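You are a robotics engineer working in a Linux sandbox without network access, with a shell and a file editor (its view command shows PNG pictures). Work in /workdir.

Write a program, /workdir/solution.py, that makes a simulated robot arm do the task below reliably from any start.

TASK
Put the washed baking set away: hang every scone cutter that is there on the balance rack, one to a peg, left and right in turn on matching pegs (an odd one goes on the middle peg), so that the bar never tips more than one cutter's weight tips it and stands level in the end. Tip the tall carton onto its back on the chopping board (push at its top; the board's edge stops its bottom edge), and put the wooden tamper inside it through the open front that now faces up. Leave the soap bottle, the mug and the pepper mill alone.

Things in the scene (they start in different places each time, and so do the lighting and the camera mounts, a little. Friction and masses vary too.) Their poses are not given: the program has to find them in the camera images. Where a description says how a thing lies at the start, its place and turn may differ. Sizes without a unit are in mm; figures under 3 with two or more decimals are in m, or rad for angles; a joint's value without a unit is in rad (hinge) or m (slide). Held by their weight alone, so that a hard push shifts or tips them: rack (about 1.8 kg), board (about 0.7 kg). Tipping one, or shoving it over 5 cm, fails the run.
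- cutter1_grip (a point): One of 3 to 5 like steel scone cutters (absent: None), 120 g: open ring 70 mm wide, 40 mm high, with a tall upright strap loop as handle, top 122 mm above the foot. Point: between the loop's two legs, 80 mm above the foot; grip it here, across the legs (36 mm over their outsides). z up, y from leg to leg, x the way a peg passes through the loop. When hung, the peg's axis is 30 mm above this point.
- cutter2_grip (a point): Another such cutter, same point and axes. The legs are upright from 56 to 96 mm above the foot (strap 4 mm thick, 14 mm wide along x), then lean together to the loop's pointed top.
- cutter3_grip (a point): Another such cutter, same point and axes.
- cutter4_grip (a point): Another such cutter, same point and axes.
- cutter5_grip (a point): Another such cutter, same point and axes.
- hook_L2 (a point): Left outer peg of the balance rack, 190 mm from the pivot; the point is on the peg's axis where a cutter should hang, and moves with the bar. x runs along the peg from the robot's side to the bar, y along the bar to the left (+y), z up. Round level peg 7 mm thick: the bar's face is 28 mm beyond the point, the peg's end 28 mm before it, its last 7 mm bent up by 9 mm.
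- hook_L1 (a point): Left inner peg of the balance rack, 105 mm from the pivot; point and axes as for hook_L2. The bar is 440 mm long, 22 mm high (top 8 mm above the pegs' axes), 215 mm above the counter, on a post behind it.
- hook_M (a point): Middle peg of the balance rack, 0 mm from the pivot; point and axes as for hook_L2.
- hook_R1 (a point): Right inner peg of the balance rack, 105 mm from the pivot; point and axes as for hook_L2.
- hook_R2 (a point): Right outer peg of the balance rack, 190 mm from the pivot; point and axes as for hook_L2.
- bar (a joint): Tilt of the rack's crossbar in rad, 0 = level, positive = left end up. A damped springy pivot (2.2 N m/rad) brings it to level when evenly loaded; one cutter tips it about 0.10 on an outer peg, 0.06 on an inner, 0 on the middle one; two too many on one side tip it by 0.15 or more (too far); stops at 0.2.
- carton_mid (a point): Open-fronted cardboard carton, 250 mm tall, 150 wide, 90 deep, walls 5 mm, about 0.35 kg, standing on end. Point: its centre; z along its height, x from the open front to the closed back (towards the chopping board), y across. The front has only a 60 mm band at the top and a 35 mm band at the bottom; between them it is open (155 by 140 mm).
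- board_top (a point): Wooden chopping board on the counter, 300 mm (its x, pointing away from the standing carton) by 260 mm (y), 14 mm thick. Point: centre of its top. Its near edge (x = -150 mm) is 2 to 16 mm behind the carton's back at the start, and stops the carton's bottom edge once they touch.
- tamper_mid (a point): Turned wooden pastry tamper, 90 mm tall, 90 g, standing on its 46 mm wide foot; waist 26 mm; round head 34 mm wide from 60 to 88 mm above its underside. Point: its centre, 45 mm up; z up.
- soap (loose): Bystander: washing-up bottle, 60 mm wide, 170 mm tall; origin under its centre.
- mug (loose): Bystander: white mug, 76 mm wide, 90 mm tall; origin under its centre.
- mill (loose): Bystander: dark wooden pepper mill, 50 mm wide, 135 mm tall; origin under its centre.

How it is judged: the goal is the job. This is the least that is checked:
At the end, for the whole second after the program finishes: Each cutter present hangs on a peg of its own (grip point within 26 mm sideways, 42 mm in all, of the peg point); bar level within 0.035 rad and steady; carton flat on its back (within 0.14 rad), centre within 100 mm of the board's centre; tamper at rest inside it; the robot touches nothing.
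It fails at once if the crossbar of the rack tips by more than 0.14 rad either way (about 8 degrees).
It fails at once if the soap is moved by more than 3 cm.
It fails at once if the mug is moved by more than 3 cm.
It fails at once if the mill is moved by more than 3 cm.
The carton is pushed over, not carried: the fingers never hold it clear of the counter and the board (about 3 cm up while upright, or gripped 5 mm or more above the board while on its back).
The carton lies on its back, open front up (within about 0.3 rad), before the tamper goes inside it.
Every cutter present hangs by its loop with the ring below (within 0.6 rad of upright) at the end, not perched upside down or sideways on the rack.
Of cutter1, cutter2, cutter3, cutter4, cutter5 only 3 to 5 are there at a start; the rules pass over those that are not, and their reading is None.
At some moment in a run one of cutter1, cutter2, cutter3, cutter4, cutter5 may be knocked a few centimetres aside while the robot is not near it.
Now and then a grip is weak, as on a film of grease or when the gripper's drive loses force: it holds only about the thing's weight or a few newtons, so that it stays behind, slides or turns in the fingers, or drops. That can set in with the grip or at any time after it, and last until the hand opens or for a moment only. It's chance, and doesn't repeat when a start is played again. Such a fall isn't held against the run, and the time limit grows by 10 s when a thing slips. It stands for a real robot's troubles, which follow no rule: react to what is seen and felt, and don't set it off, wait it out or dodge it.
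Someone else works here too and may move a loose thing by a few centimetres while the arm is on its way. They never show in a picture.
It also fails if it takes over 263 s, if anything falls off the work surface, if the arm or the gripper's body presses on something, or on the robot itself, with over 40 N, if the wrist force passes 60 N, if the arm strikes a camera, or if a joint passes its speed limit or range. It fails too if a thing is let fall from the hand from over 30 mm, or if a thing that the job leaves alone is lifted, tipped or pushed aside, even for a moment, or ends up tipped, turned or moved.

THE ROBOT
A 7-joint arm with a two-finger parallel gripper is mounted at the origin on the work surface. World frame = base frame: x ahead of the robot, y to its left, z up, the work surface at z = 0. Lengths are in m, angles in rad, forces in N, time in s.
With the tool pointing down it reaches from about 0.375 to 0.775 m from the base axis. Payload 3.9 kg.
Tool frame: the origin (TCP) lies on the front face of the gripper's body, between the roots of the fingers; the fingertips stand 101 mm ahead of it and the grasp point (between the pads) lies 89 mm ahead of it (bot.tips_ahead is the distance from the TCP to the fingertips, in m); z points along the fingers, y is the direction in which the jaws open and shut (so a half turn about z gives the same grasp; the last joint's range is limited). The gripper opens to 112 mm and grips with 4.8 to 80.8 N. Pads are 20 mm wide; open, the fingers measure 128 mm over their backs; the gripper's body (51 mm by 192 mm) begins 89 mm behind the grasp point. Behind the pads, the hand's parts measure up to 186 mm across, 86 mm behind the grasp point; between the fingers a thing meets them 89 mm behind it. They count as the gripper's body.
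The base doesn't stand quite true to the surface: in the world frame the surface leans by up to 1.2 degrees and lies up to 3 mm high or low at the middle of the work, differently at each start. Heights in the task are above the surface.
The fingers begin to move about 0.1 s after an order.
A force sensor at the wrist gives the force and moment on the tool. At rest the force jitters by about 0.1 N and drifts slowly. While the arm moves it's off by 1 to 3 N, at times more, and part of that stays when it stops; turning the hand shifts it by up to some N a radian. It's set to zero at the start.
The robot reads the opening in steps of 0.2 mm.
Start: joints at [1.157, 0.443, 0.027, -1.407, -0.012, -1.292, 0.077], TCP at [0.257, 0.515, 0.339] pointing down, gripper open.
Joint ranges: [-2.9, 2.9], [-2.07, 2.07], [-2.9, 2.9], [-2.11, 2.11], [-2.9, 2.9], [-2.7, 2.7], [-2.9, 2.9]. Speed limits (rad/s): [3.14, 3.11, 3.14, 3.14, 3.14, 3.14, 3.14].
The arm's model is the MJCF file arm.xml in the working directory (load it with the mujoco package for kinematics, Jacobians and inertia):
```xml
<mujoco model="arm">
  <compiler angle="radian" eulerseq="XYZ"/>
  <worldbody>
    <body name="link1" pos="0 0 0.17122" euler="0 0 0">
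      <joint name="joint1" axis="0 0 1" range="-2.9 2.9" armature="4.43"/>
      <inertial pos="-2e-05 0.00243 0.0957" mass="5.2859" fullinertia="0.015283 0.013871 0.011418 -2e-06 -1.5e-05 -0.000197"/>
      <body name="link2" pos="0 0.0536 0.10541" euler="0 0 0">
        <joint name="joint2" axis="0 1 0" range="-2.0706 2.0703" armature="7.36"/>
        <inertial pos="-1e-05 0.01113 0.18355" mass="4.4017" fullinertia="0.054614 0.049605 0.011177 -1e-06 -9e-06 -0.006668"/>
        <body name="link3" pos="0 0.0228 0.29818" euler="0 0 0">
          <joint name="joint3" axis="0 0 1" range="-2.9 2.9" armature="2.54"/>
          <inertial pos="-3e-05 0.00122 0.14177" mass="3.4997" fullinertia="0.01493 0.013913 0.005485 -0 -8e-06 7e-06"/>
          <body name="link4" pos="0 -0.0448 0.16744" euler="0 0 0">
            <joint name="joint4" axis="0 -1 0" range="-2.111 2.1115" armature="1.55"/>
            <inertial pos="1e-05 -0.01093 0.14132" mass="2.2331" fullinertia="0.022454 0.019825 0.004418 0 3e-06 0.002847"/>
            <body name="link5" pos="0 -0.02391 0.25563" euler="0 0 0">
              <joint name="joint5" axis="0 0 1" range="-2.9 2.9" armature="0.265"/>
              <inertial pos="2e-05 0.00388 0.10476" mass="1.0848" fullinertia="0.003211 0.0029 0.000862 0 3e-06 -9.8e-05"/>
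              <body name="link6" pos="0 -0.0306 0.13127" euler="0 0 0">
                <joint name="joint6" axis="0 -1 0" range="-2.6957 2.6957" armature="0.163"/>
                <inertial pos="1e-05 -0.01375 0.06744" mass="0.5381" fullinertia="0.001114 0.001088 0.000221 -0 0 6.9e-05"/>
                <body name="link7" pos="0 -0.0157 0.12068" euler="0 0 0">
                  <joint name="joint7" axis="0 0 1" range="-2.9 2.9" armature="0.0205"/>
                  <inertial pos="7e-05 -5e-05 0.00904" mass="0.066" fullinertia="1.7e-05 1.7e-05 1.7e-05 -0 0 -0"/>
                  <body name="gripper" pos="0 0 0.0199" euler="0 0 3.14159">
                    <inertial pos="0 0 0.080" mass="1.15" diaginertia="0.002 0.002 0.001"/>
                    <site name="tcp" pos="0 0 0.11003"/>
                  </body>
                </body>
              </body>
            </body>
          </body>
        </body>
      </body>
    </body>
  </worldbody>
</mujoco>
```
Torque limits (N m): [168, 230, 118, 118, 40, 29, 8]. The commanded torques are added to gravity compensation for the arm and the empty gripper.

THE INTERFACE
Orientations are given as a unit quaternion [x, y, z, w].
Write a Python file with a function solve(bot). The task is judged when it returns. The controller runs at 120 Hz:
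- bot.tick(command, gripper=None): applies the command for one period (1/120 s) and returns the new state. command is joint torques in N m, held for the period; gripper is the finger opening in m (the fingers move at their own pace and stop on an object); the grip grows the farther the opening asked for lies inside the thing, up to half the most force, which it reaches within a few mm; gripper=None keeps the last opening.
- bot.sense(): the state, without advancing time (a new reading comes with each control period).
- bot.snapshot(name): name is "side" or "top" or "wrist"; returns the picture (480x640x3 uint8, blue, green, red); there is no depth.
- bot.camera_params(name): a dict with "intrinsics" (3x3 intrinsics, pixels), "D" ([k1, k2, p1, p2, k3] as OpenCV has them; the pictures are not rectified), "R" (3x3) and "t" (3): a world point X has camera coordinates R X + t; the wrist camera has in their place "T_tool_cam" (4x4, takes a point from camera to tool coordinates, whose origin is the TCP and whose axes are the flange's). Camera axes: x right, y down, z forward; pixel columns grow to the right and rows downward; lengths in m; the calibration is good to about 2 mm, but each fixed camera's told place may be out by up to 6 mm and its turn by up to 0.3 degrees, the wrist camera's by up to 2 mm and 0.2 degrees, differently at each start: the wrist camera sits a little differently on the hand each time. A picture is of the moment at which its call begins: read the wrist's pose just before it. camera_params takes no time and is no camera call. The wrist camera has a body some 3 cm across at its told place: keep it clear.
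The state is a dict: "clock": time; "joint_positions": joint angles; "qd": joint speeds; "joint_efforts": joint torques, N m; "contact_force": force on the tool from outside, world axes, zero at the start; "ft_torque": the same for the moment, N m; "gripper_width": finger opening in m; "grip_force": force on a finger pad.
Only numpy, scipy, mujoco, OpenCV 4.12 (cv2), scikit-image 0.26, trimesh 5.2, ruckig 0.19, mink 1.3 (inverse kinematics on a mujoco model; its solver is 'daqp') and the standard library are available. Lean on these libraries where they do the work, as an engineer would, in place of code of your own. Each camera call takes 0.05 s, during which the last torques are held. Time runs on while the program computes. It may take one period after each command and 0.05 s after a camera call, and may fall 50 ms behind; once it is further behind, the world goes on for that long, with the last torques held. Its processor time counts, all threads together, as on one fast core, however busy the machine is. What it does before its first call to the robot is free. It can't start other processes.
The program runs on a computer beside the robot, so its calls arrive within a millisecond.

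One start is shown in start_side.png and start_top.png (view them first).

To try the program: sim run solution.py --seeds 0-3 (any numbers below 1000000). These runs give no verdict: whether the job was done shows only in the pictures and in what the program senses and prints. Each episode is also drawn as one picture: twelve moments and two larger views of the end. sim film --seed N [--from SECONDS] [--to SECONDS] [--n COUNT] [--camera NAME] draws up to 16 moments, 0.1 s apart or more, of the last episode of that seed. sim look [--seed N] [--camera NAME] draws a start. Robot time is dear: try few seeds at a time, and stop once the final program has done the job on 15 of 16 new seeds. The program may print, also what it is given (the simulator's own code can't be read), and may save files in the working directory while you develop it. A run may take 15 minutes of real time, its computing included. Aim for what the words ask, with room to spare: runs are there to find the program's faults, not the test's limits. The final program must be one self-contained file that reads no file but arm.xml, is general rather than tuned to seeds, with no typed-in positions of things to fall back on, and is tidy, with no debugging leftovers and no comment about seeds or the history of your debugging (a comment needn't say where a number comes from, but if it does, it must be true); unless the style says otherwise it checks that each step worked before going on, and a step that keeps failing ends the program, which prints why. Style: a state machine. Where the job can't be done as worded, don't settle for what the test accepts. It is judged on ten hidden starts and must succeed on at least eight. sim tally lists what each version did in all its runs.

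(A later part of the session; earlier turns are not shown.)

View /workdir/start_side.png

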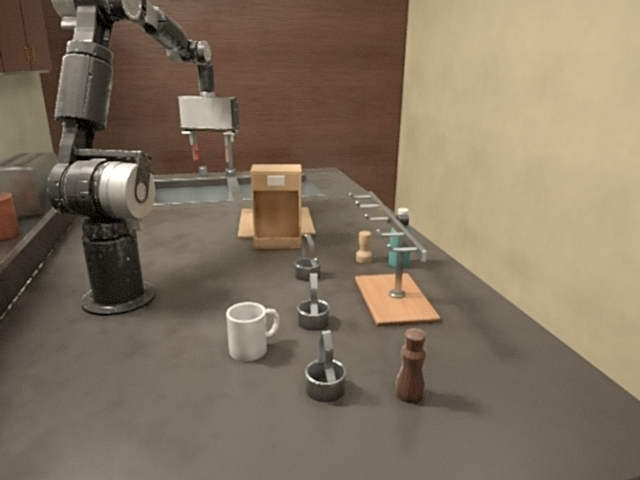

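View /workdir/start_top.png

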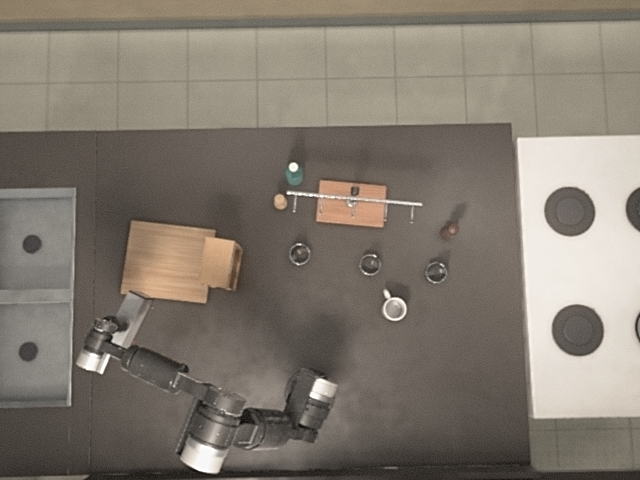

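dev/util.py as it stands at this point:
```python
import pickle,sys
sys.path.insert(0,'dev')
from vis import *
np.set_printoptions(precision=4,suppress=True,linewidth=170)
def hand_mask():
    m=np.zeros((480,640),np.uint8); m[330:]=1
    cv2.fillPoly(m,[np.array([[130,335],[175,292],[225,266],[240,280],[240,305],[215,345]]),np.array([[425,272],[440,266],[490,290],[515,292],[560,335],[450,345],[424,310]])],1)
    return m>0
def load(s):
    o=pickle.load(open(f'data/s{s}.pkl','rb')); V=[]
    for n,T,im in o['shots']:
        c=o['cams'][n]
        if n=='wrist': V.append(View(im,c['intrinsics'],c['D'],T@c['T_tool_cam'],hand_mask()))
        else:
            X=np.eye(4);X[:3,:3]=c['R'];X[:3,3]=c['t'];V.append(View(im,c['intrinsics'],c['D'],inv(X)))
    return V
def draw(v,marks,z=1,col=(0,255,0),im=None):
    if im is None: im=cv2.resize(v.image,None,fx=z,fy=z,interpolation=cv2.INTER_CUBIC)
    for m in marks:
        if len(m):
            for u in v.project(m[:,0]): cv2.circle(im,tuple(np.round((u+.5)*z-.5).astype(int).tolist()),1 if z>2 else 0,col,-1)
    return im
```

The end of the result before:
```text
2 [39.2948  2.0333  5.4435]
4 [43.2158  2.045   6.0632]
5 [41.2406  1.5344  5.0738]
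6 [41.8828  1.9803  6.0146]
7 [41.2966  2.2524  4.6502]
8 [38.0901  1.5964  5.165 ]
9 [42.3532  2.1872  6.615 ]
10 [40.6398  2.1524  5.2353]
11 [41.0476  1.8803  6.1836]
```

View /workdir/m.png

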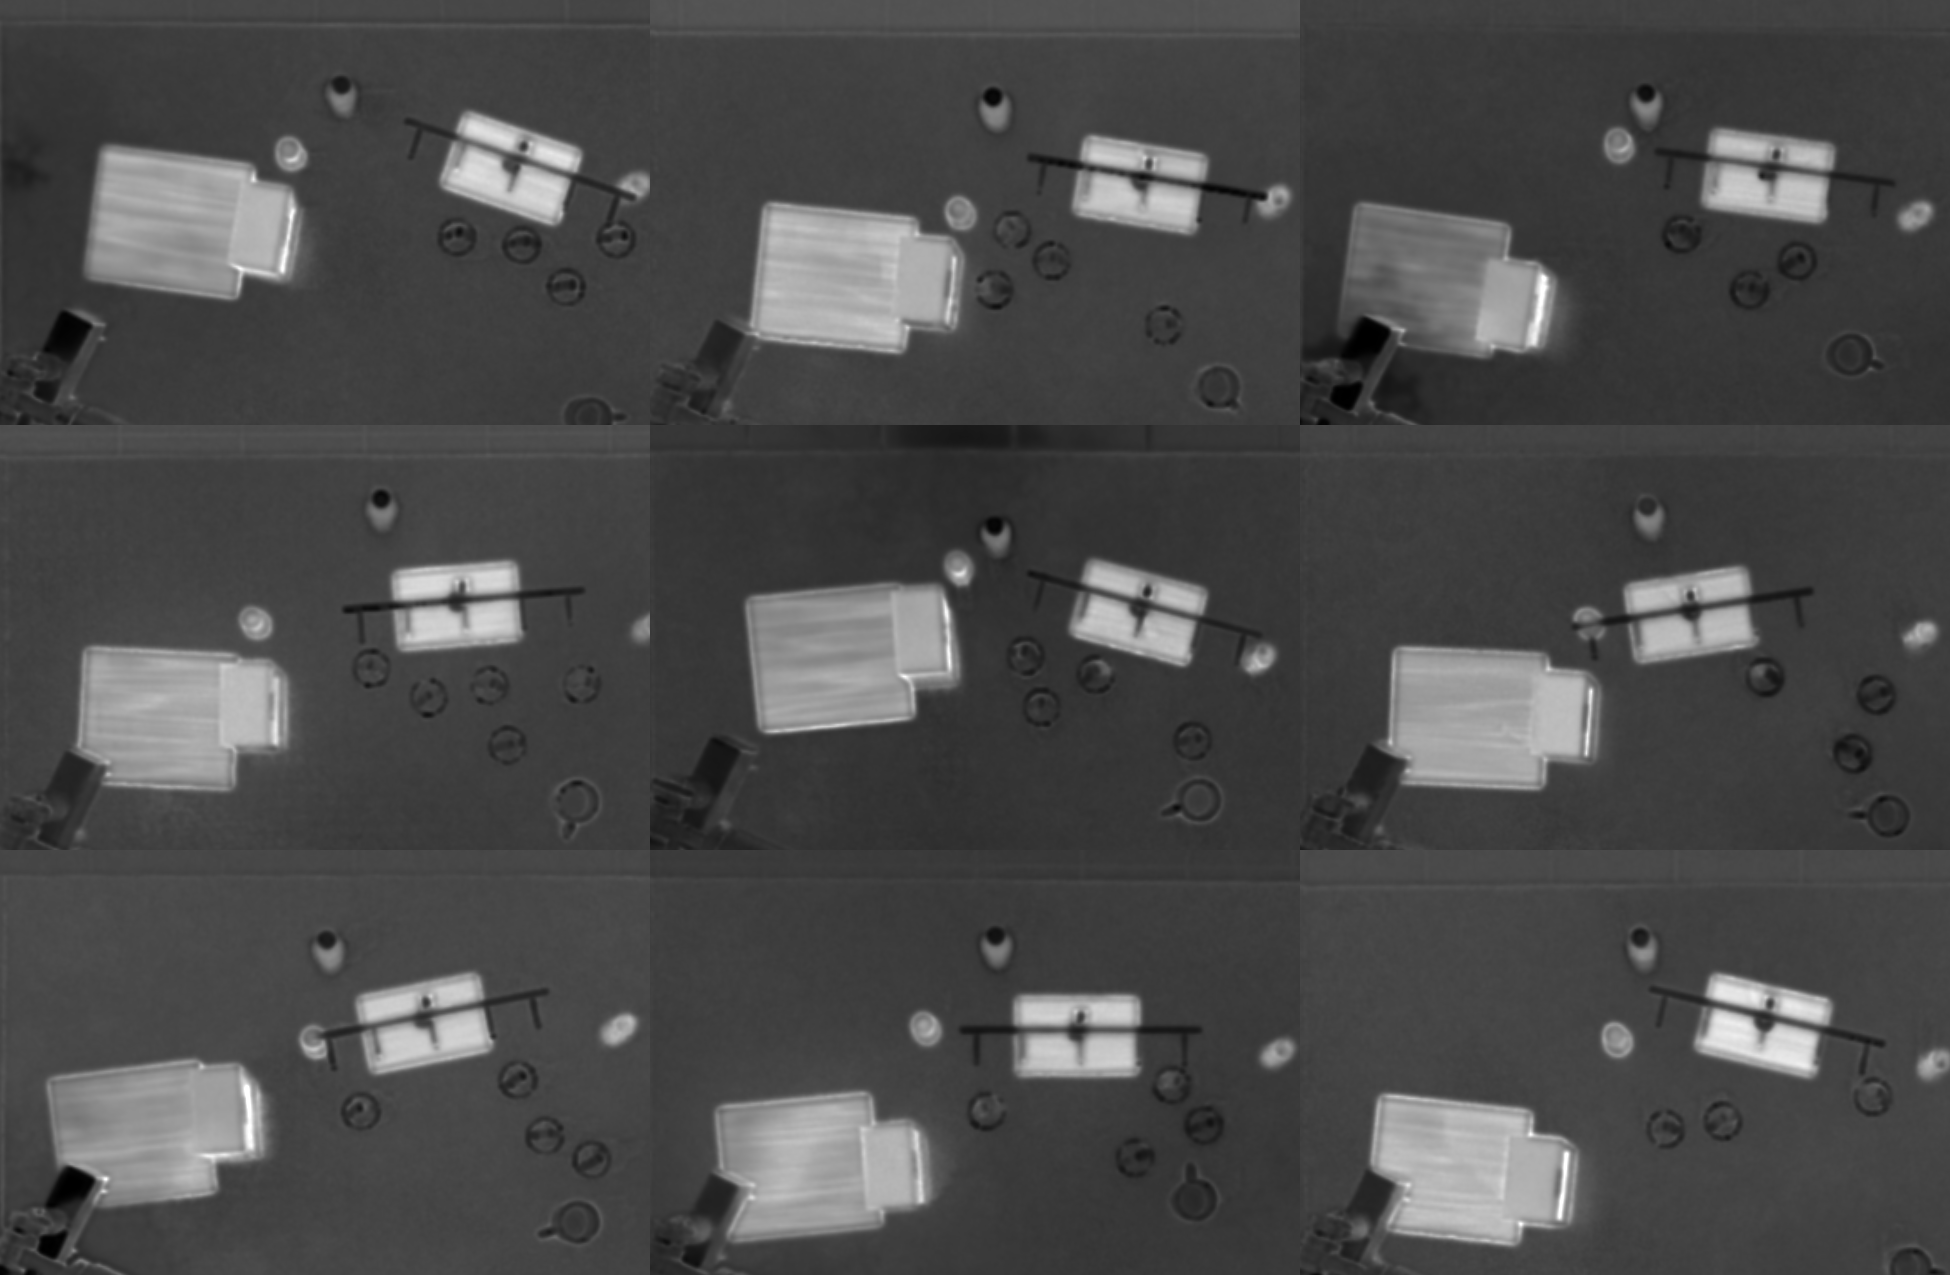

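```bash
cd /workdir; cat >> dev/vis.py <<'E'


NONE = np.zeros((0, 2, 3))
PLAN_STEP = 0.003
PLAN = np.stack(np.meshgrid(np.arange(0.12, 0.94, PLAN_STEP), np.arange(-0.70, 0.80, PLAN_STEP), indexing='ij'), -1)


def box_edges(lo, hi, eye, step):
    bounds, marks = np.array([lo, hi], float), []
    for k in range(3):
        i, j = (k + 1) % 3, (k + 2) % 3
        for a, b in itertools.product((0, 1), repeat=2):
            if (eye[i] - bounds[a, i]) * (a - 0.5) > 0 or (eye[j] - bounds[b, j]) * (b - 0.5) > 0:
                ends = bounds.copy()
                ends[:, i], ends[:, j] = bounds[a, i], bounds[b, j]
                marks.append(line(*ends, step))
    return np.concatenate(marks)


def plan(view, layer, z, grid=PLAN):
    return view.sample(layer, view.project(np.dstack([grid, np.full(grid.shape[:2], z)])))


def woodiness(view):
    lab = cv2.GaussianBlur(view.lab, (0, 0), 0.8)
    chroma = np.hypot(lab[..., 1], lab[..., 2]) / (lab[..., 0] + 16) * (lab[..., 1] > 0) * (lab[..., 2] > 0)
    counter = np.median(plan(view, chroma, 0)[::4, ::4])
    return np.clip((chroma - counter - 0.03) / 0.07, 0, 1).astype(np.float32)


def find_slab(wood, size, margin=0.02):
    wood = cv2.resize(wood, None, fx=0.5, fy=0.5, interpolation=cv2.INTER_AREA)
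    step = 2 * PLAN_STEP
    n = int((np.hypot(*size) / 2 + 2 * margin) / step)
    cells = np.stack(np.mgrid[-n:n + 1, -n:n + 1], -1) * step
    best = (-1,)
    for yaw in np.arange(-np.pi / 2, np.pi / 2, 0.05):
        out = (np.abs(cells @ frame(yaw=yaw)[:2, :2]) - np.array(size) / 2).max(-1)
        inner, outer = (out < 0) & (out > -2 * margin), (out >= 0) & (out < margin)
        score = cv2.filter2D(wood, -1, np.float32(inner / inner.sum() - outer / outer.sum()), borderType=cv2.BORDER_CONSTANT)
        i, j = np.unravel_index(score.argmax(), score.shape)
        best = max(best, (score[i, j], *(PLAN[2 * i, 2 * j] + PLAN_STEP / 2), yaw))
    return best
E
cat > dev/t2.py <<'E'
from util import *
import time
PEGS=[.19,.105,0,-.105,-.19]
def model(p,view):
    x,y,z,yaw,pitch,roll,tilt,H,t,bx0,bx1,bw=p
    T=frame(x,y,z,yaw,pitch,roll); B=T@frame(z=H,roll=tilt)
    key=id(view)
    if key not in EYE: EYE[key]=apply(inv(B),view.eye)
    eye=EYE[key]
    m=[box_edges([.028,-.22,-.014],[.028+t,.22,.008],eye,.0081)]
    for py in PEGS:
        d=np.array([0,-(eye[2]),eye[1]-py]);d*=.0035/np.linalg.norm(d)
        for s in(-1,1): m.append(line(np.array([-.019,py,0])+s*d,np.array([.018,py,0])+s*d,.004))
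    c=np.array([[bx0,-bw,.012],[bx1,-bw,.012],[bx1,bw,.012],[bx0,bw,.012]])
    base=[]
    for a,b in zip(c,np.roll(c,-1,0)):
        L=np.linalg.norm(b-a); base.append(line(a,b,L/20.5))
    return np.concatenate([apply(B,np.concatenate(m)),apply(T,np.concatenate(base))]),NONE
def ring(p,view):
    return NONE,apply(frame(*p[:3]),circle(p[3],0,48))
ims=[]
for s in (2,4,5,6,7,8,9,10,11):
    V=load(s); top=V[0]; W=V[3:-1] if s!=2 else V[3:]
    t0=time.time()
    wood=plan(top,woodiness(top),.012)
    r=find_slab(wood,(.135,.22)); b=find_slab(wood,(.30,.26))
    print(s,np.array(r),np.array(b),time.time()-t0)
    T=frame(r[1],r[2],0,r[3])@frame(-.05)
    EYE={}
    p0=[T[0,3],T[1,3],0,r[3],0,0,0,.21,.0105,-.02,.115,.11]
    p,q,n=fit([top],model,p0,[.01,.01,0,.05,0,0,0,0,0,.01,.01,.01],(5,3,2)); print('  top',p,q)
    p,q,n=fit(W,model,p,[.01,.01,.01,.05,.02,.02,0,.01,.0002,.01,.01,.01],(12,8,5,3,2,2)); print('  w  ',p,q,n,time.time()-t0)
    ims.append(draw(W[2 if s!=2 else 4],model(p,W[2 if s!=2 else 4]),1)[:340])
    # rings
    h=top.hessian; g=PLAN[60:200,70:300]
    mk=circle(.034,.04,24); M=mk[None]+np.dstack([g,g[...,0]*0]).reshape(-1,1,1,3)
    uv,nn=top.normals(M); rr=top.response(uv,nn,1); sc=(rr/(rr+2)).mean(1).reshape(g.shape[:2]).astype(np.float32)
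    for k in range(6):
        i,j=np.unravel_index(sc.argmax(),sc.shape); v=sc[i,j]; sc[max(i-15,0):i+15,max(j-15,0):j+15]=0
        if v<.4: print('   next',v);break
        pr,q,n=fit(W,ring,[*g[i,j],.04,.034],[.01,.01,.01,.002],(8,5,3,2))
        print('   ring %.2f'%v,pr,'%.2f'%q,n,'rack frame',apply(inv(frame(*p[:6])),pr[:3]), 'top off',g[i,j]-pr[:2])
cv2.imwrite('m.png',np.vstack([np.hstack(ims[i:i+3]) for i in (0,3,6)]))
E
python3 dev/t2.py
```

View /workdir/m.png

```text
2 [0.4665 0.5955 0.4955 1.4292] [ 0.5698  0.5535  0.4415 -0.1208] 1.9829163551330566
  top [ 0.5907  0.4458  0.      1.4391  0.      0.      0.      0.21    0.0105 -0.02    0.1139  0.1021] 0.18895348837209303
  w   [ 0.5897  0.4499  0.0087  1.4387  0.0053  0.0068  0.      0.2062  0.0105 -0.02    0.1014  0.0925] 0.37950138504155123 361 9.029877185821533
   ring 0.71 [ 0.4976 -0.2935  0.0353  0.0342] 0.94 164 rack frame [-0.7493 -0.0065  0.0226] top off [0.0124 0.0045]
   ring 0.70 [ 0.5132 -0.1646  0.0368  0.0342] 0.94 276 rack frame [-0.6194 -0.0049  0.0249] top off [0.0118 0.0046]
   ring 0.68 [ 0.4136 -0.3817  0.0326  0.0343] 0.88 56 rack frame [-0.8477  0.0652  0.019 ] top off [0.0094 0.0057]
   ring 0.63 [ 0.5086 -0.4811  0.0322  0.0342] 0.92 143 rack frame [-0.9337 -0.0421  0.0188] top off [0.0104 0.0031]
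   next 0.33936092
4 [ 0.4815  0.5235  0.4235 -0.1208] [ 0.5994  0.4455  0.4115 -0.1208] 2.3742899894714355
  top [ 0.4765  0.4221  0.     -0.1062  0.      0.      0.      0.21    0.0105 -0.0261  0.1024  0.1065] 0.37790697674418605
  w   [ 0.4777  0.4248 -0.0015 -0.0975  0.0034 -0.0065  0.      0.2247  0.0105 -0.0147  0.1057  0.1066] 0.4201954397394137 307 7.677272319793701
   ring 0.61 [0.544  0.0268 0.0405 0.0342] 0.91 192 rack frame [ 0.1045 -0.39    0.0398] top off [-0.007  -0.0008]
   ring 0.60 [ 0.484  -0.053   0.0411  0.0343] 0.96 177 rack frame [ 0.0526 -0.4753  0.0397] top off [-0.007  0.001]
   ring 0.55 [0.4263 0.0608 0.0416 0.0342] 0.84 163 rack frame [-0.0159 -0.3675  0.0407] top off [-0.0063  0.0012]
   ring 0.54 [ 0.3572 -0.2752  0.0429  0.0343] 0.96 80 rack frame [-0.052  -0.7088  0.0396] top off [-0.0062  0.0012]
   next 0.35247546
5 [ 0.4531  0.6675 -0.1705 -0.1208] [0.4573 0.4335 0.3875 1.4292] 2.2678568363189697
  top [ 0.6106 -0.1751  0.     -0.1356  0.      0.      0.      0.21    0.0105 -0.018   0.1144  0.1147] 0.5
  w   [ 0.6071 -0.1806 -0.0059 -0.1297 -0.003  -0.0066  0.      0.2159  0.0105 -0.0269  0.1226  0.1202] 0.5416191562143672 877 6.974762678146362
   ring 0.73 [ 0.4807 -0.2445  0.0344  0.0342] 0.90 192 rack frame [-0.1169 -0.08    0.0401] top off [-0.0037  0.0035]
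   ring 0.66 [ 0.5329 -0.0152  0.0382  0.0342] 0.92 192 rack frame [-0.0948  0.1541  0.0454] top off [-0.0049  0.0022]
   ring 0.66 [ 0.4229 -0.1499  0.0357  0.0343] 0.91 126 rack frame [-0.1864  0.0063  0.0421] top off [-0.0029  0.0019]
   next 0.3116414
6 [0.5161 0.4455 0.5255 1.5292] [ 0.553   0.4155  0.4655 -0.0708] 2.0205893516540527
  top [ 0.4378  0.487   0.      1.518   0.      0.      0.      0.21    0.0105 -0.0207  0.0963  0.1084] 0.29705882352941176
  w   [ 0.4414  0.4868  0.0059  1.5223 -0.0008 -0.0029  0.      0.21    0.0105 -0.0207  0.0963  0.1079] 0.47692307692307695 65 3.9909017086029053
   ring 0.69 [0.5129 0.0124 0.0433 0.0343] 0.88 192 rack frame [-0.4703 -0.0946  0.0375] top off [ 0.0001 -0.0044]
   ring 0.67 [ 0.3599 -0.2558  0.0442  0.0344] 0.92 92 rack frame [-0.7457  0.0452  0.039 ] top off [ 0.0001 -0.0062]
   ring 0.59 [ 0.4548 -0.1002  0.044   0.0343] 0.95 153 rack frame [-0.5857 -0.0421  0.0384] top off [-0.0018 -0.0058]
   ring 0.58 [ 0.4784 -0.2206  0.0427  0.0343] 0.95 192 rack frame [-0.7048 -0.0714  0.0371] top off [-0.0014 -0.0054]
   ring 0.51 [ 0.4802 -0.4022  0.0424  0.0342] 0.92 144 rack frame [-0.8861 -0.082   0.0369] top off [-0.0002 -0.0068]
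   next 0.34299037
7 [ 0.4859  0.5775  0.2075 -1.3708] [0.6079 0.5355 0.4235 0.0792] 1.837836742401123
  top [ 0.5725  0.2666  0.     -1.4     0.      0.      0.      0.21    0.0105 -0.0031  0.1102  0.1058] 0.29651162790697677
  w   [ 0.5726  0.263   0.0116 -1.4157  0.011   0.0079  0.      0.2023  0.0105 -0.0157  0.1025  0.1004] 0.17647058823529413 595 5.788974046707153
   ring 0.69 [0.5326 0.0009 0.042  0.0343] 0.91 192 rack frame [ 0.2524 -0.0797  0.0337] top off [ 0.0044 -0.0019]
   ring 0.68 [ 0.3639 -0.3306  0.0352  0.0343] 0.90 72 rack frame [ 0.554  -0.2976  0.032 ] top off [ 0.0051 -0.0004]
   ring 0.68 [ 0.4312 -0.0314  0.0409  0.0342] 0.86 156 rack frame [ 0.2687 -0.1849  0.0337] top off [ 0.0038 -0.0026]
   ring 0.62 [ 0.4964 -0.1383  0.0397  0.0342] 0.96 179 rack frame [ 0.3844 -0.137   0.0333] top off [ 0.0046 -0.0007]
   next 0.3326983
8 [0.5154 0.4455 0.5075 1.5292] [0.5523 0.4155 0.4415 0.0292] 1.7162609100341797
  top [ 0.4382  0.4717  0.      1.5299  0.      0.      0.      0.21    0.0105 -0.0192  0.0913  0.1088] 0.26176470588235295
  w   [ 0.4332  0.4727 -0.0006  1.5354 -0.0014  0.0051  0.      0.21    0.0105 -0.0192  0.0921  0.113 ] 0.5421686746987951 83 4.154463529586792
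   ring 0.74 [ 0.459  -0.3956  0.0409  0.0342] 0.88 144 rack frame [-0.8667 -0.0563  0.0429] top off [-0.     -0.0014]
   ring 0.73 [ 0.4941 -0.1753  0.0403  0.0342] 0.94 187 rack frame [-0.6454 -0.0835  0.0422] top off [ 0.0009 -0.0027]
   ring 0.71 [ 0.3426 -0.3496  0.0413  0.0342] 0.98 53 rack frame [-0.825   0.0617  0.0427] top off [-0.0006 -0.0024]
   next 0.32274264
9 [ 0.4736  0.4815  0.2915 -1.4208] [ 0.4757  0.4335  0.4895 -1.4208] 2.4483728408813477
  top [ 0.476   0.3512  0.     -1.447   0.      0.      0.      0.21    0.0105 -0.0129  0.1125  0.1003] 0.1744186046511628
  w   [ 0.4789  0.3458  0.0084 -1.4953 -0.0028  0.0057  0.      0.2144  0.0105 -0.013   0.1248  0.1061] 0.18761061946902655 565 5.75807785987854
   ring 0.71 [ 0.3751 -0.4318  0.0439  0.0344] 0.90 99 rack frame [ 0.7676 -0.162   0.0343] top off [0.0059 0.0048]
   ring 0.71 [0.4692 0.0248 0.0393 0.0342] 0.86 179 rack frame [ 0.3194 -0.0337  0.0302] top off [0.0078 0.0042]
   ring 0.67 [ 0.4217 -0.3395  0.042   0.0344] 0.91 127 rack frame [ 0.6791 -0.1086  0.0323] top off [0.0073 0.0055]
   ring 0.67 [ 0.5324 -0.2855  0.0409  0.0343] 0.93 192 rack frame [0.6336 0.0059 0.0307] top off [0.0046 0.0025]
   next 0.35204315
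10 [0.471  0.4335 0.5135 0.1292] [0.5517 0.3675 0.4775 0.1792] 1.8249120712280273
  top [ 0.3853  0.4949  0.      0.107   0.      0.      0.      0.21    0.0105 -0.0211  0.1076  0.1096] 0.39825581395348836
  w   [ 0.3824  0.5005  0.0019  0.1068  0.0069 -0.0063  0.      0.2095  0.0105 -0.0254  0.1071  0.1097] 0.41566265060240964 166 4.4815216064453125
   ring 0.74 [ 0.3   -0.337  0.04   0.034] 0.00 0 rack frame [-0.1715 -0.8241  0.0317] top off [0. 0.]
   ring 0.65 [ 0.5304 -0.2934  0.0371  0.0342] 0.92 192 rack frame [ 0.0623 -0.8054  0.0305] top off [-0.0024  0.0044]
   ring 0.58 [ 0.4507 -0.3575  0.0376  0.0343] 0.90 148 rack frame [-0.0238 -0.8605  0.03  ] top off [-0.0007  0.0025]
   ring 0.58 [0.4767 0.0731 0.0424 0.0342] 0.89 211 rack frame [ 0.048  -0.4352  0.0381] top off [0.0003 0.0039]
   ring 0.47 [ 0.3852 -0.2207  0.0399  0.0343] 0.88 129 rack frame [-0.0744 -0.7176  0.0329] top off [-0.0012  0.0037]
   next 0.3309453
11 [ 0.4873  0.4395  0.4955 -0.1208] [ 0.519   0.3615  0.4295 -0.1208] 2.192189931869507
  top [ 0.3952  0.4958  0.     -0.1079  0.      0.      0.      0.21    0.0105 -0.0322  0.1011  0.1039] 0.3691860465116279
  w   [ 0.4016  0.4949  0.0005 -0.107   0.0018  0.0005  0.      0.2101  0.0105 -0.0336  0.108   0.1039] 0.3505747126436782 174 7.882235288619995
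   ring 0.70 [ 0.4649 -0.0954  0.0359  0.0341] 0.95 158 rack frame [ 0.1259 -0.5801  0.0359] top off [-0.0089  0.0014]
   ring 0.65 [0.4497 0.0175 0.0347 0.0342] 0.89 175 rack frame [ 0.0987 -0.4695  0.0347] top off [-0.0087 -0.0005]
   ring 0.62 [ 0.5123 -0.3924  0.0393  0.0342] 0.90 144 rack frame [ 0.2047 -0.8703  0.0396] top off [-0.0083  0.0014]
   next 0.35833168
```

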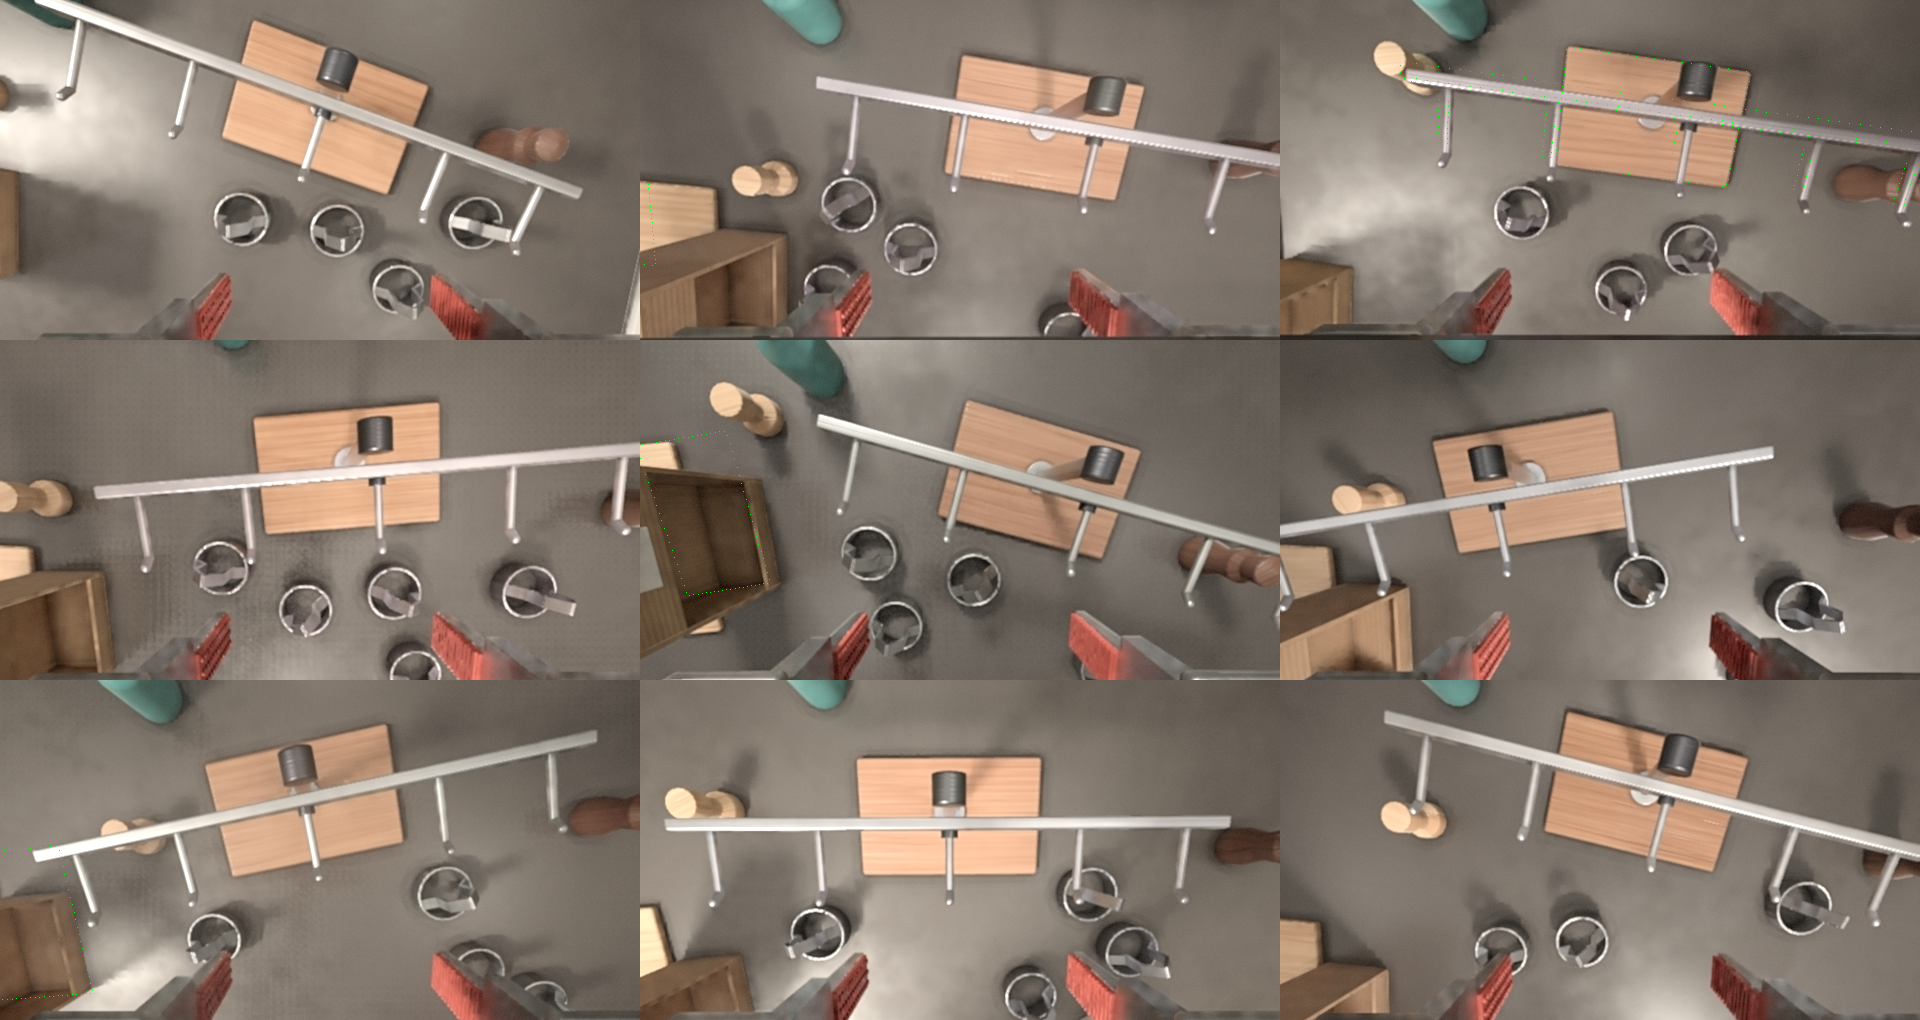

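```bash
cd /workdir; python3 - <<'E'
s=open('dev/t2.py').read()
s=s.replace("r=find_slab(wood,(.135,.22)); b=find_slab(wood,(.30,.26))","b=find_slab(wood,(.30,.26)); wood[np.linalg.norm(PLAN-b[1:3],axis=-1)<.3]=0; r=find_slab(wood,(.15,.24))")
s=s.replace(".21,.0105,-.02,.115,.11]",".215,.0105,-.025,.125,.12]").replace("frame(-.05)","frame(-.05)").replace(".01,.0002,.01",".01,.001,.01")
s=s.replace("d=np.array","d=np.array").replace("if v<.4","if v<.45")
open('dev/t2.py','w').write(s)
E
python3 dev/t2.py | cut -c1-150
```

View /workdir/m.png

```text
2 [ 0.5681  0.6615 -0.2665 -0.3208] [ 0.5698  0.5535  0.4415 -0.1208] 1.9829225540161133
  top [ 0.6138 -0.2567  0.     -0.3256  0.      0.      0.      0.215   0.0105 -0.022   0.1272  0.1214] 0.8
  w   [ 0.6103 -0.26   -0.0053 -0.3249  0.0077 -0.004   0.      0.2187  0.0085 -0.029   0.1211  0.12  ] 0.53444360333081 1321 8.5110604763031
   ring 0.71 [ 0.4976 -0.2935  0.0353  0.0342] 0.94 164 rack frame [-0.0964 -0.0679  0.0395] top off [0.0124 0.0045]
   ring 0.70 [ 0.5132 -0.1646  0.0368  0.0342] 0.94 276 rack frame [-0.1228  0.0593  0.0414] top off [0.0118 0.0046]
   ring 0.68 [ 0.4136 -0.3817  0.0326  0.0343] 0.88 56 rack frame [-0.1478 -0.1783  0.036 ] top off [0.0094 0.0057]
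   ring 0.63 [ 0.5086 -0.4811  0.0322  0.0342] 0.92 143 rack frame [-0.0261 -0.2421  0.0363] top off [0.0104 0.0031]
   next 0.33936092
4 [ 0.6005  0.6315 -0.2305 -0.2208] [ 0.5994  0.4455  0.4115 -0.1208] 2.5490078926086426
  top [ 0.5819 -0.2204  0.     -0.1665  0.      0.      0.      0.215   0.0105 -0.0241  0.1246  0.1188] 0.8176470588235294
  w   [ 0.5904 -0.2205 -0.     -0.1617 -0.0005 -0.0043  0.      0.2162  0.0002 -0.0245  0.1247  0.1196] 0.7726190476190476 840 6.1658947467803955
   ring 0.61 [0.544  0.0268 0.0405 0.0342] 0.91 192 rack frame [-0.0856  0.2364  0.0415] top off [-0.007  -0.0008]
   ring 0.60 [ 0.484  -0.053   0.0411  0.0343] 0.96 177 rack frame [-0.1319  0.148   0.0418] top off [-0.007  0.001]
   ring 0.55 [0.4263 0.0608 0.0416 0.0342] 0.84 163 rack frame [-0.2072  0.2511  0.0428] top off [-0.0063  0.0012]
   ring 0.54 [ 0.3572 -0.2752  0.0429  0.0343] 0.96 80 rack frame [-0.2213 -0.0918  0.0426] top off [-0.0062  0.0012]
   next 0.35247546
5 [ 0.6385  0.6495 -0.1825 -0.1208] [0.4573 0.4335 0.3875 1.4292] 2.269625186920166
  top [ 0.5988 -0.178   0.     -0.1351  0.      0.      0.      0.215   0.0105 -0.023   0.1256  0.1192] 0.6852941176470588
  w   [ 0.6035 -0.1805 -0.0057 -0.1294 -0.0038  0.0099  0.      0.2187  0.0082 -0.0234  0.1261  0.1202] 0.7537227949599083 873 6.839596748352051
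   ring 0.73 [ 0.4807 -0.2445  0.0344  0.0342] 0.90 192 rack frame [-0.1133 -0.0788  0.0414] top off [-0.0037  0.0035]
   ring 0.66 [ 0.5329 -0.0152  0.0382  0.0342] 0.92 192 rack frame [-0.0911  0.1552  0.0428] top off [-0.0049  0.0022]
   ring 0.66 [ 0.4229 -0.1499  0.0357  0.0343] 0.91 126 rack frame [-0.1829  0.0075  0.042 ] top off [-0.0029  0.0019]
   next 0.3116414
6 [ 0.5739  0.6435 -0.1645  0.0792] [ 0.553   0.4155  0.4655 -0.0708] 2.347581148147583
  top [ 0.5891 -0.1685  0.      0.082   0.      0.      0.      0.215   0.0105 -0.0246  0.1244  0.12  ] 0.9058823529411765
  w   [ 0.5902 -0.1624  0.0012  0.0752  0.0019  0.0059  0.      0.2161  0.0088 -0.0249  0.1244  0.1198] 0.7516198704103672 926 5.204688787460327
   ring 0.69 [0.5129 0.0124 0.0433 0.0343] 0.88 192 rack frame [-0.064   0.1804  0.041 ] top off [ 0.0001 -0.0044]
   ring 0.67 [ 0.3599 -0.2558  0.0442  0.0344] 0.92 92 rack frame [-0.2367 -0.0756  0.043 ] top off [ 0.0001 -0.0062]
   ring 0.59 [ 0.4548 -0.1002  0.044   0.0343] 0.95 153 rack frame [-0.1304  0.0724  0.0422] top off [-0.0018 -0.0058]
   ring 0.58 [ 0.4784 -0.2206  0.0427  0.0343] 0.95 192 rack frame [-0.116  -0.0494  0.0416] top off [-0.0014 -0.0054]
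   ring 0.51 [ 0.4802 -0.4022  0.0424  0.0342] 0.92 144 rack frame [-0.1278 -0.2307  0.0423] top off [-0.0002 -0.0068]
   next 0.34299037
7 [ 0.641   0.6255 -0.2245 -0.3208] [0.6079 0.5355 0.4235 0.0792] 1.963991403579712
  top [ 0.5736 -0.2156  0.     -0.262   0.      0.      0.      0.215   0.0105 -0.02    0.1283  0.1236] 0.7735294117647059
  w   [ 0.5756 -0.2113 -0.0027 -0.2587 -0.0153  0.0196  0.      0.2167  0.0081 -0.0246  0.1247  0.1198] 0.762214983713355 921 5.42566990852356
   ring 0.69 [0.5326 0.0009 0.042  0.0343] 0.91 192 rack frame [-0.0952  0.195   0.0423] top off [ 0.0044 -0.0019]
   ring 0.68 [ 0.3639 -0.3306  0.0352  0.0343] 0.90 72 rack frame [-0.1736 -0.1687  0.0438] top off [ 0.0051 -0.0004]
   ring 0.68 [ 0.4312 -0.0314  0.0409  0.0342] 0.86 156 rack frame [-0.185   0.1378  0.0437] top off [ 0.0038 -0.0026]
   ring 0.62 [ 0.4964 -0.1383  0.0397  0.0342] 0.96 179 rack frame [-0.0947  0.0511  0.0428] top off [ 0.0046 -0.0007]
   next 0.3326983
8 [ 0.6298  0.6195 -0.0265  0.1292] [0.5523 0.4155 0.4415 0.0292] 2.44696044921875
  top [ 0.5719 -0.0386  0.      0.1479  0.      0.      0.      0.215   0.0105 -0.0242  0.1242  0.119 ] 0.8088235294117647
  w   [ 0.5731 -0.0363 -0.0017  0.152  -0.0074 -0.0029  0.      0.2163  0.0083 -0.0258  0.1235  0.1198] 0.7791537667698658 969 4.494737148284912
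   ring 0.74 [ 0.459  -0.3956  0.0409  0.0342] 0.88 144 rack frame [-0.1668 -0.3379  0.0428] top off [-0.     -0.0014]
   ring 0.73 [ 0.4941 -0.1753  0.0403  0.0342] 0.94 187 rack frame [-0.0989 -0.1256  0.0424] top off [ 0.0009 -0.0027]
   ring 0.71 [ 0.3426 -0.3496  0.0413  0.0342] 0.98 53 rack frame [-0.275  -0.2749  0.0442] top off [-0.0006 -0.0024]
   next 0.32274264
9 [ 0.5845  0.6555 -0.0985  0.2292] [ 0.4757  0.4335  0.4895 -1.4208] 1.9472863674163818
  top [ 0.6061 -0.1068  0.      0.1961  0.      0.      0.      0.215   0.0105 -0.0249  0.1231  0.1194] 0.8558823529411764
  w   [ 0.6034 -0.1104 -0.0012  0.1981  0.02   -0.0035  0.      0.2153  0.0007 -0.0282  0.1207  0.1198] 0.7410714285714286 896 4.425859212875366
   ring 0.71 [ 0.3751 -0.4318  0.0439  0.0344] 0.90 99 rack frame [-0.2879 -0.2703  0.0384] top off [0.0059 0.0048]
   ring 0.71 [0.4692 0.0248 0.0393 0.0342] 0.86 179 rack frame [-0.1057  0.1589  0.0389] top off [0.0078 0.0042]
   ring 0.67 [ 0.4217 -0.3395  0.042   0.0344] 0.91 127 rack frame [-0.224  -0.1889  0.0381] top off [0.0073 0.0055]
   ring 0.67 [ 0.5324 -0.2855  0.0409  0.0343] 0.93 192 rack frame [-0.1049 -0.1578  0.0395] top off [0.0046 0.0025]
   next 0.35204315
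10 [ 0.6144  0.6315 -0.1045 -0.0208] [0.5517 0.3675 0.4775 0.1792] 2.6725215911865234
  top [ 0.5803 -0.106   0.      0.0012  0.      0.      0.      0.215   0.0105 -0.0258  0.1236  0.1219] 0.8029411764705883
  w   [ 0.5801 -0.1057 -0.0023  0.0046  0.0052  0.0093  0.      0.2154  0.0083 -0.0243  0.1255  0.12  ] 0.691817215727949 941 6.663133859634399
   ring 0.74 [ 0.3   -0.337  0.04   0.034] 0.00 0 rack frame [-0.2814 -0.2296  0.0429] top off [0. 0.]
   ring 0.65 [ 0.5304 -0.2934  0.0371  0.0342] 0.92 192 rack frame [-0.0507 -0.1871  0.0408] top off [-0.0024  0.0044]
   ring 0.58 [ 0.4507 -0.3575  0.0376  0.0343] 0.90 148 rack frame [-0.1308 -0.2508  0.0415] top off [-0.0007  0.0025]
   ring 0.58 [0.4767 0.0731 0.0424 0.0342] 0.89 211 rack frame [-0.1028  0.1797  0.0425] top off [0.0003 0.0039]
   ring 0.47 [ 0.3852 -0.2207  0.0399  0.0343] 0.88 129 rack frame [-0.1957 -0.1137  0.0422] top off [-0.0012  0.0037]
   next 0.3309453
11 [ 0.6087  0.6495 -0.1705 -0.2208] [ 0.519   0.3615  0.4295 -0.1208] 2.2554571628570557
  top [ 0.5978 -0.1628  0.     -0.2323  0.      0.      0.      0.215   0.0105 -0.0213  0.1278  0.119 ] 0.7823529411764706
  w   [ 0.6099 -0.1659 -0.0028 -0.2336 -0.0166 -0.0073  0.      0.2161  0.0003 -0.0238  0.1258  0.1198] 0.7886089813800657 913 5.4617578983306885
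   ring 0.70 [ 0.4649 -0.0954  0.0359  0.0341] 0.95 158 rack frame [-0.1567  0.0347  0.0415] top off [-0.0089  0.0014]
   ring 0.65 [0.4497 0.0175 0.0347 0.0342] 0.89 175 rack frame [-0.1977  0.141   0.0418] top off [-0.0087 -0.0005]
   ring 0.62 [ 0.5123 -0.3924  0.0393  0.0342] 0.90 144 rack frame [-0.0418 -0.2432  0.041 ] top off [-0.0083  0.0014]
   next 0.35833168
```

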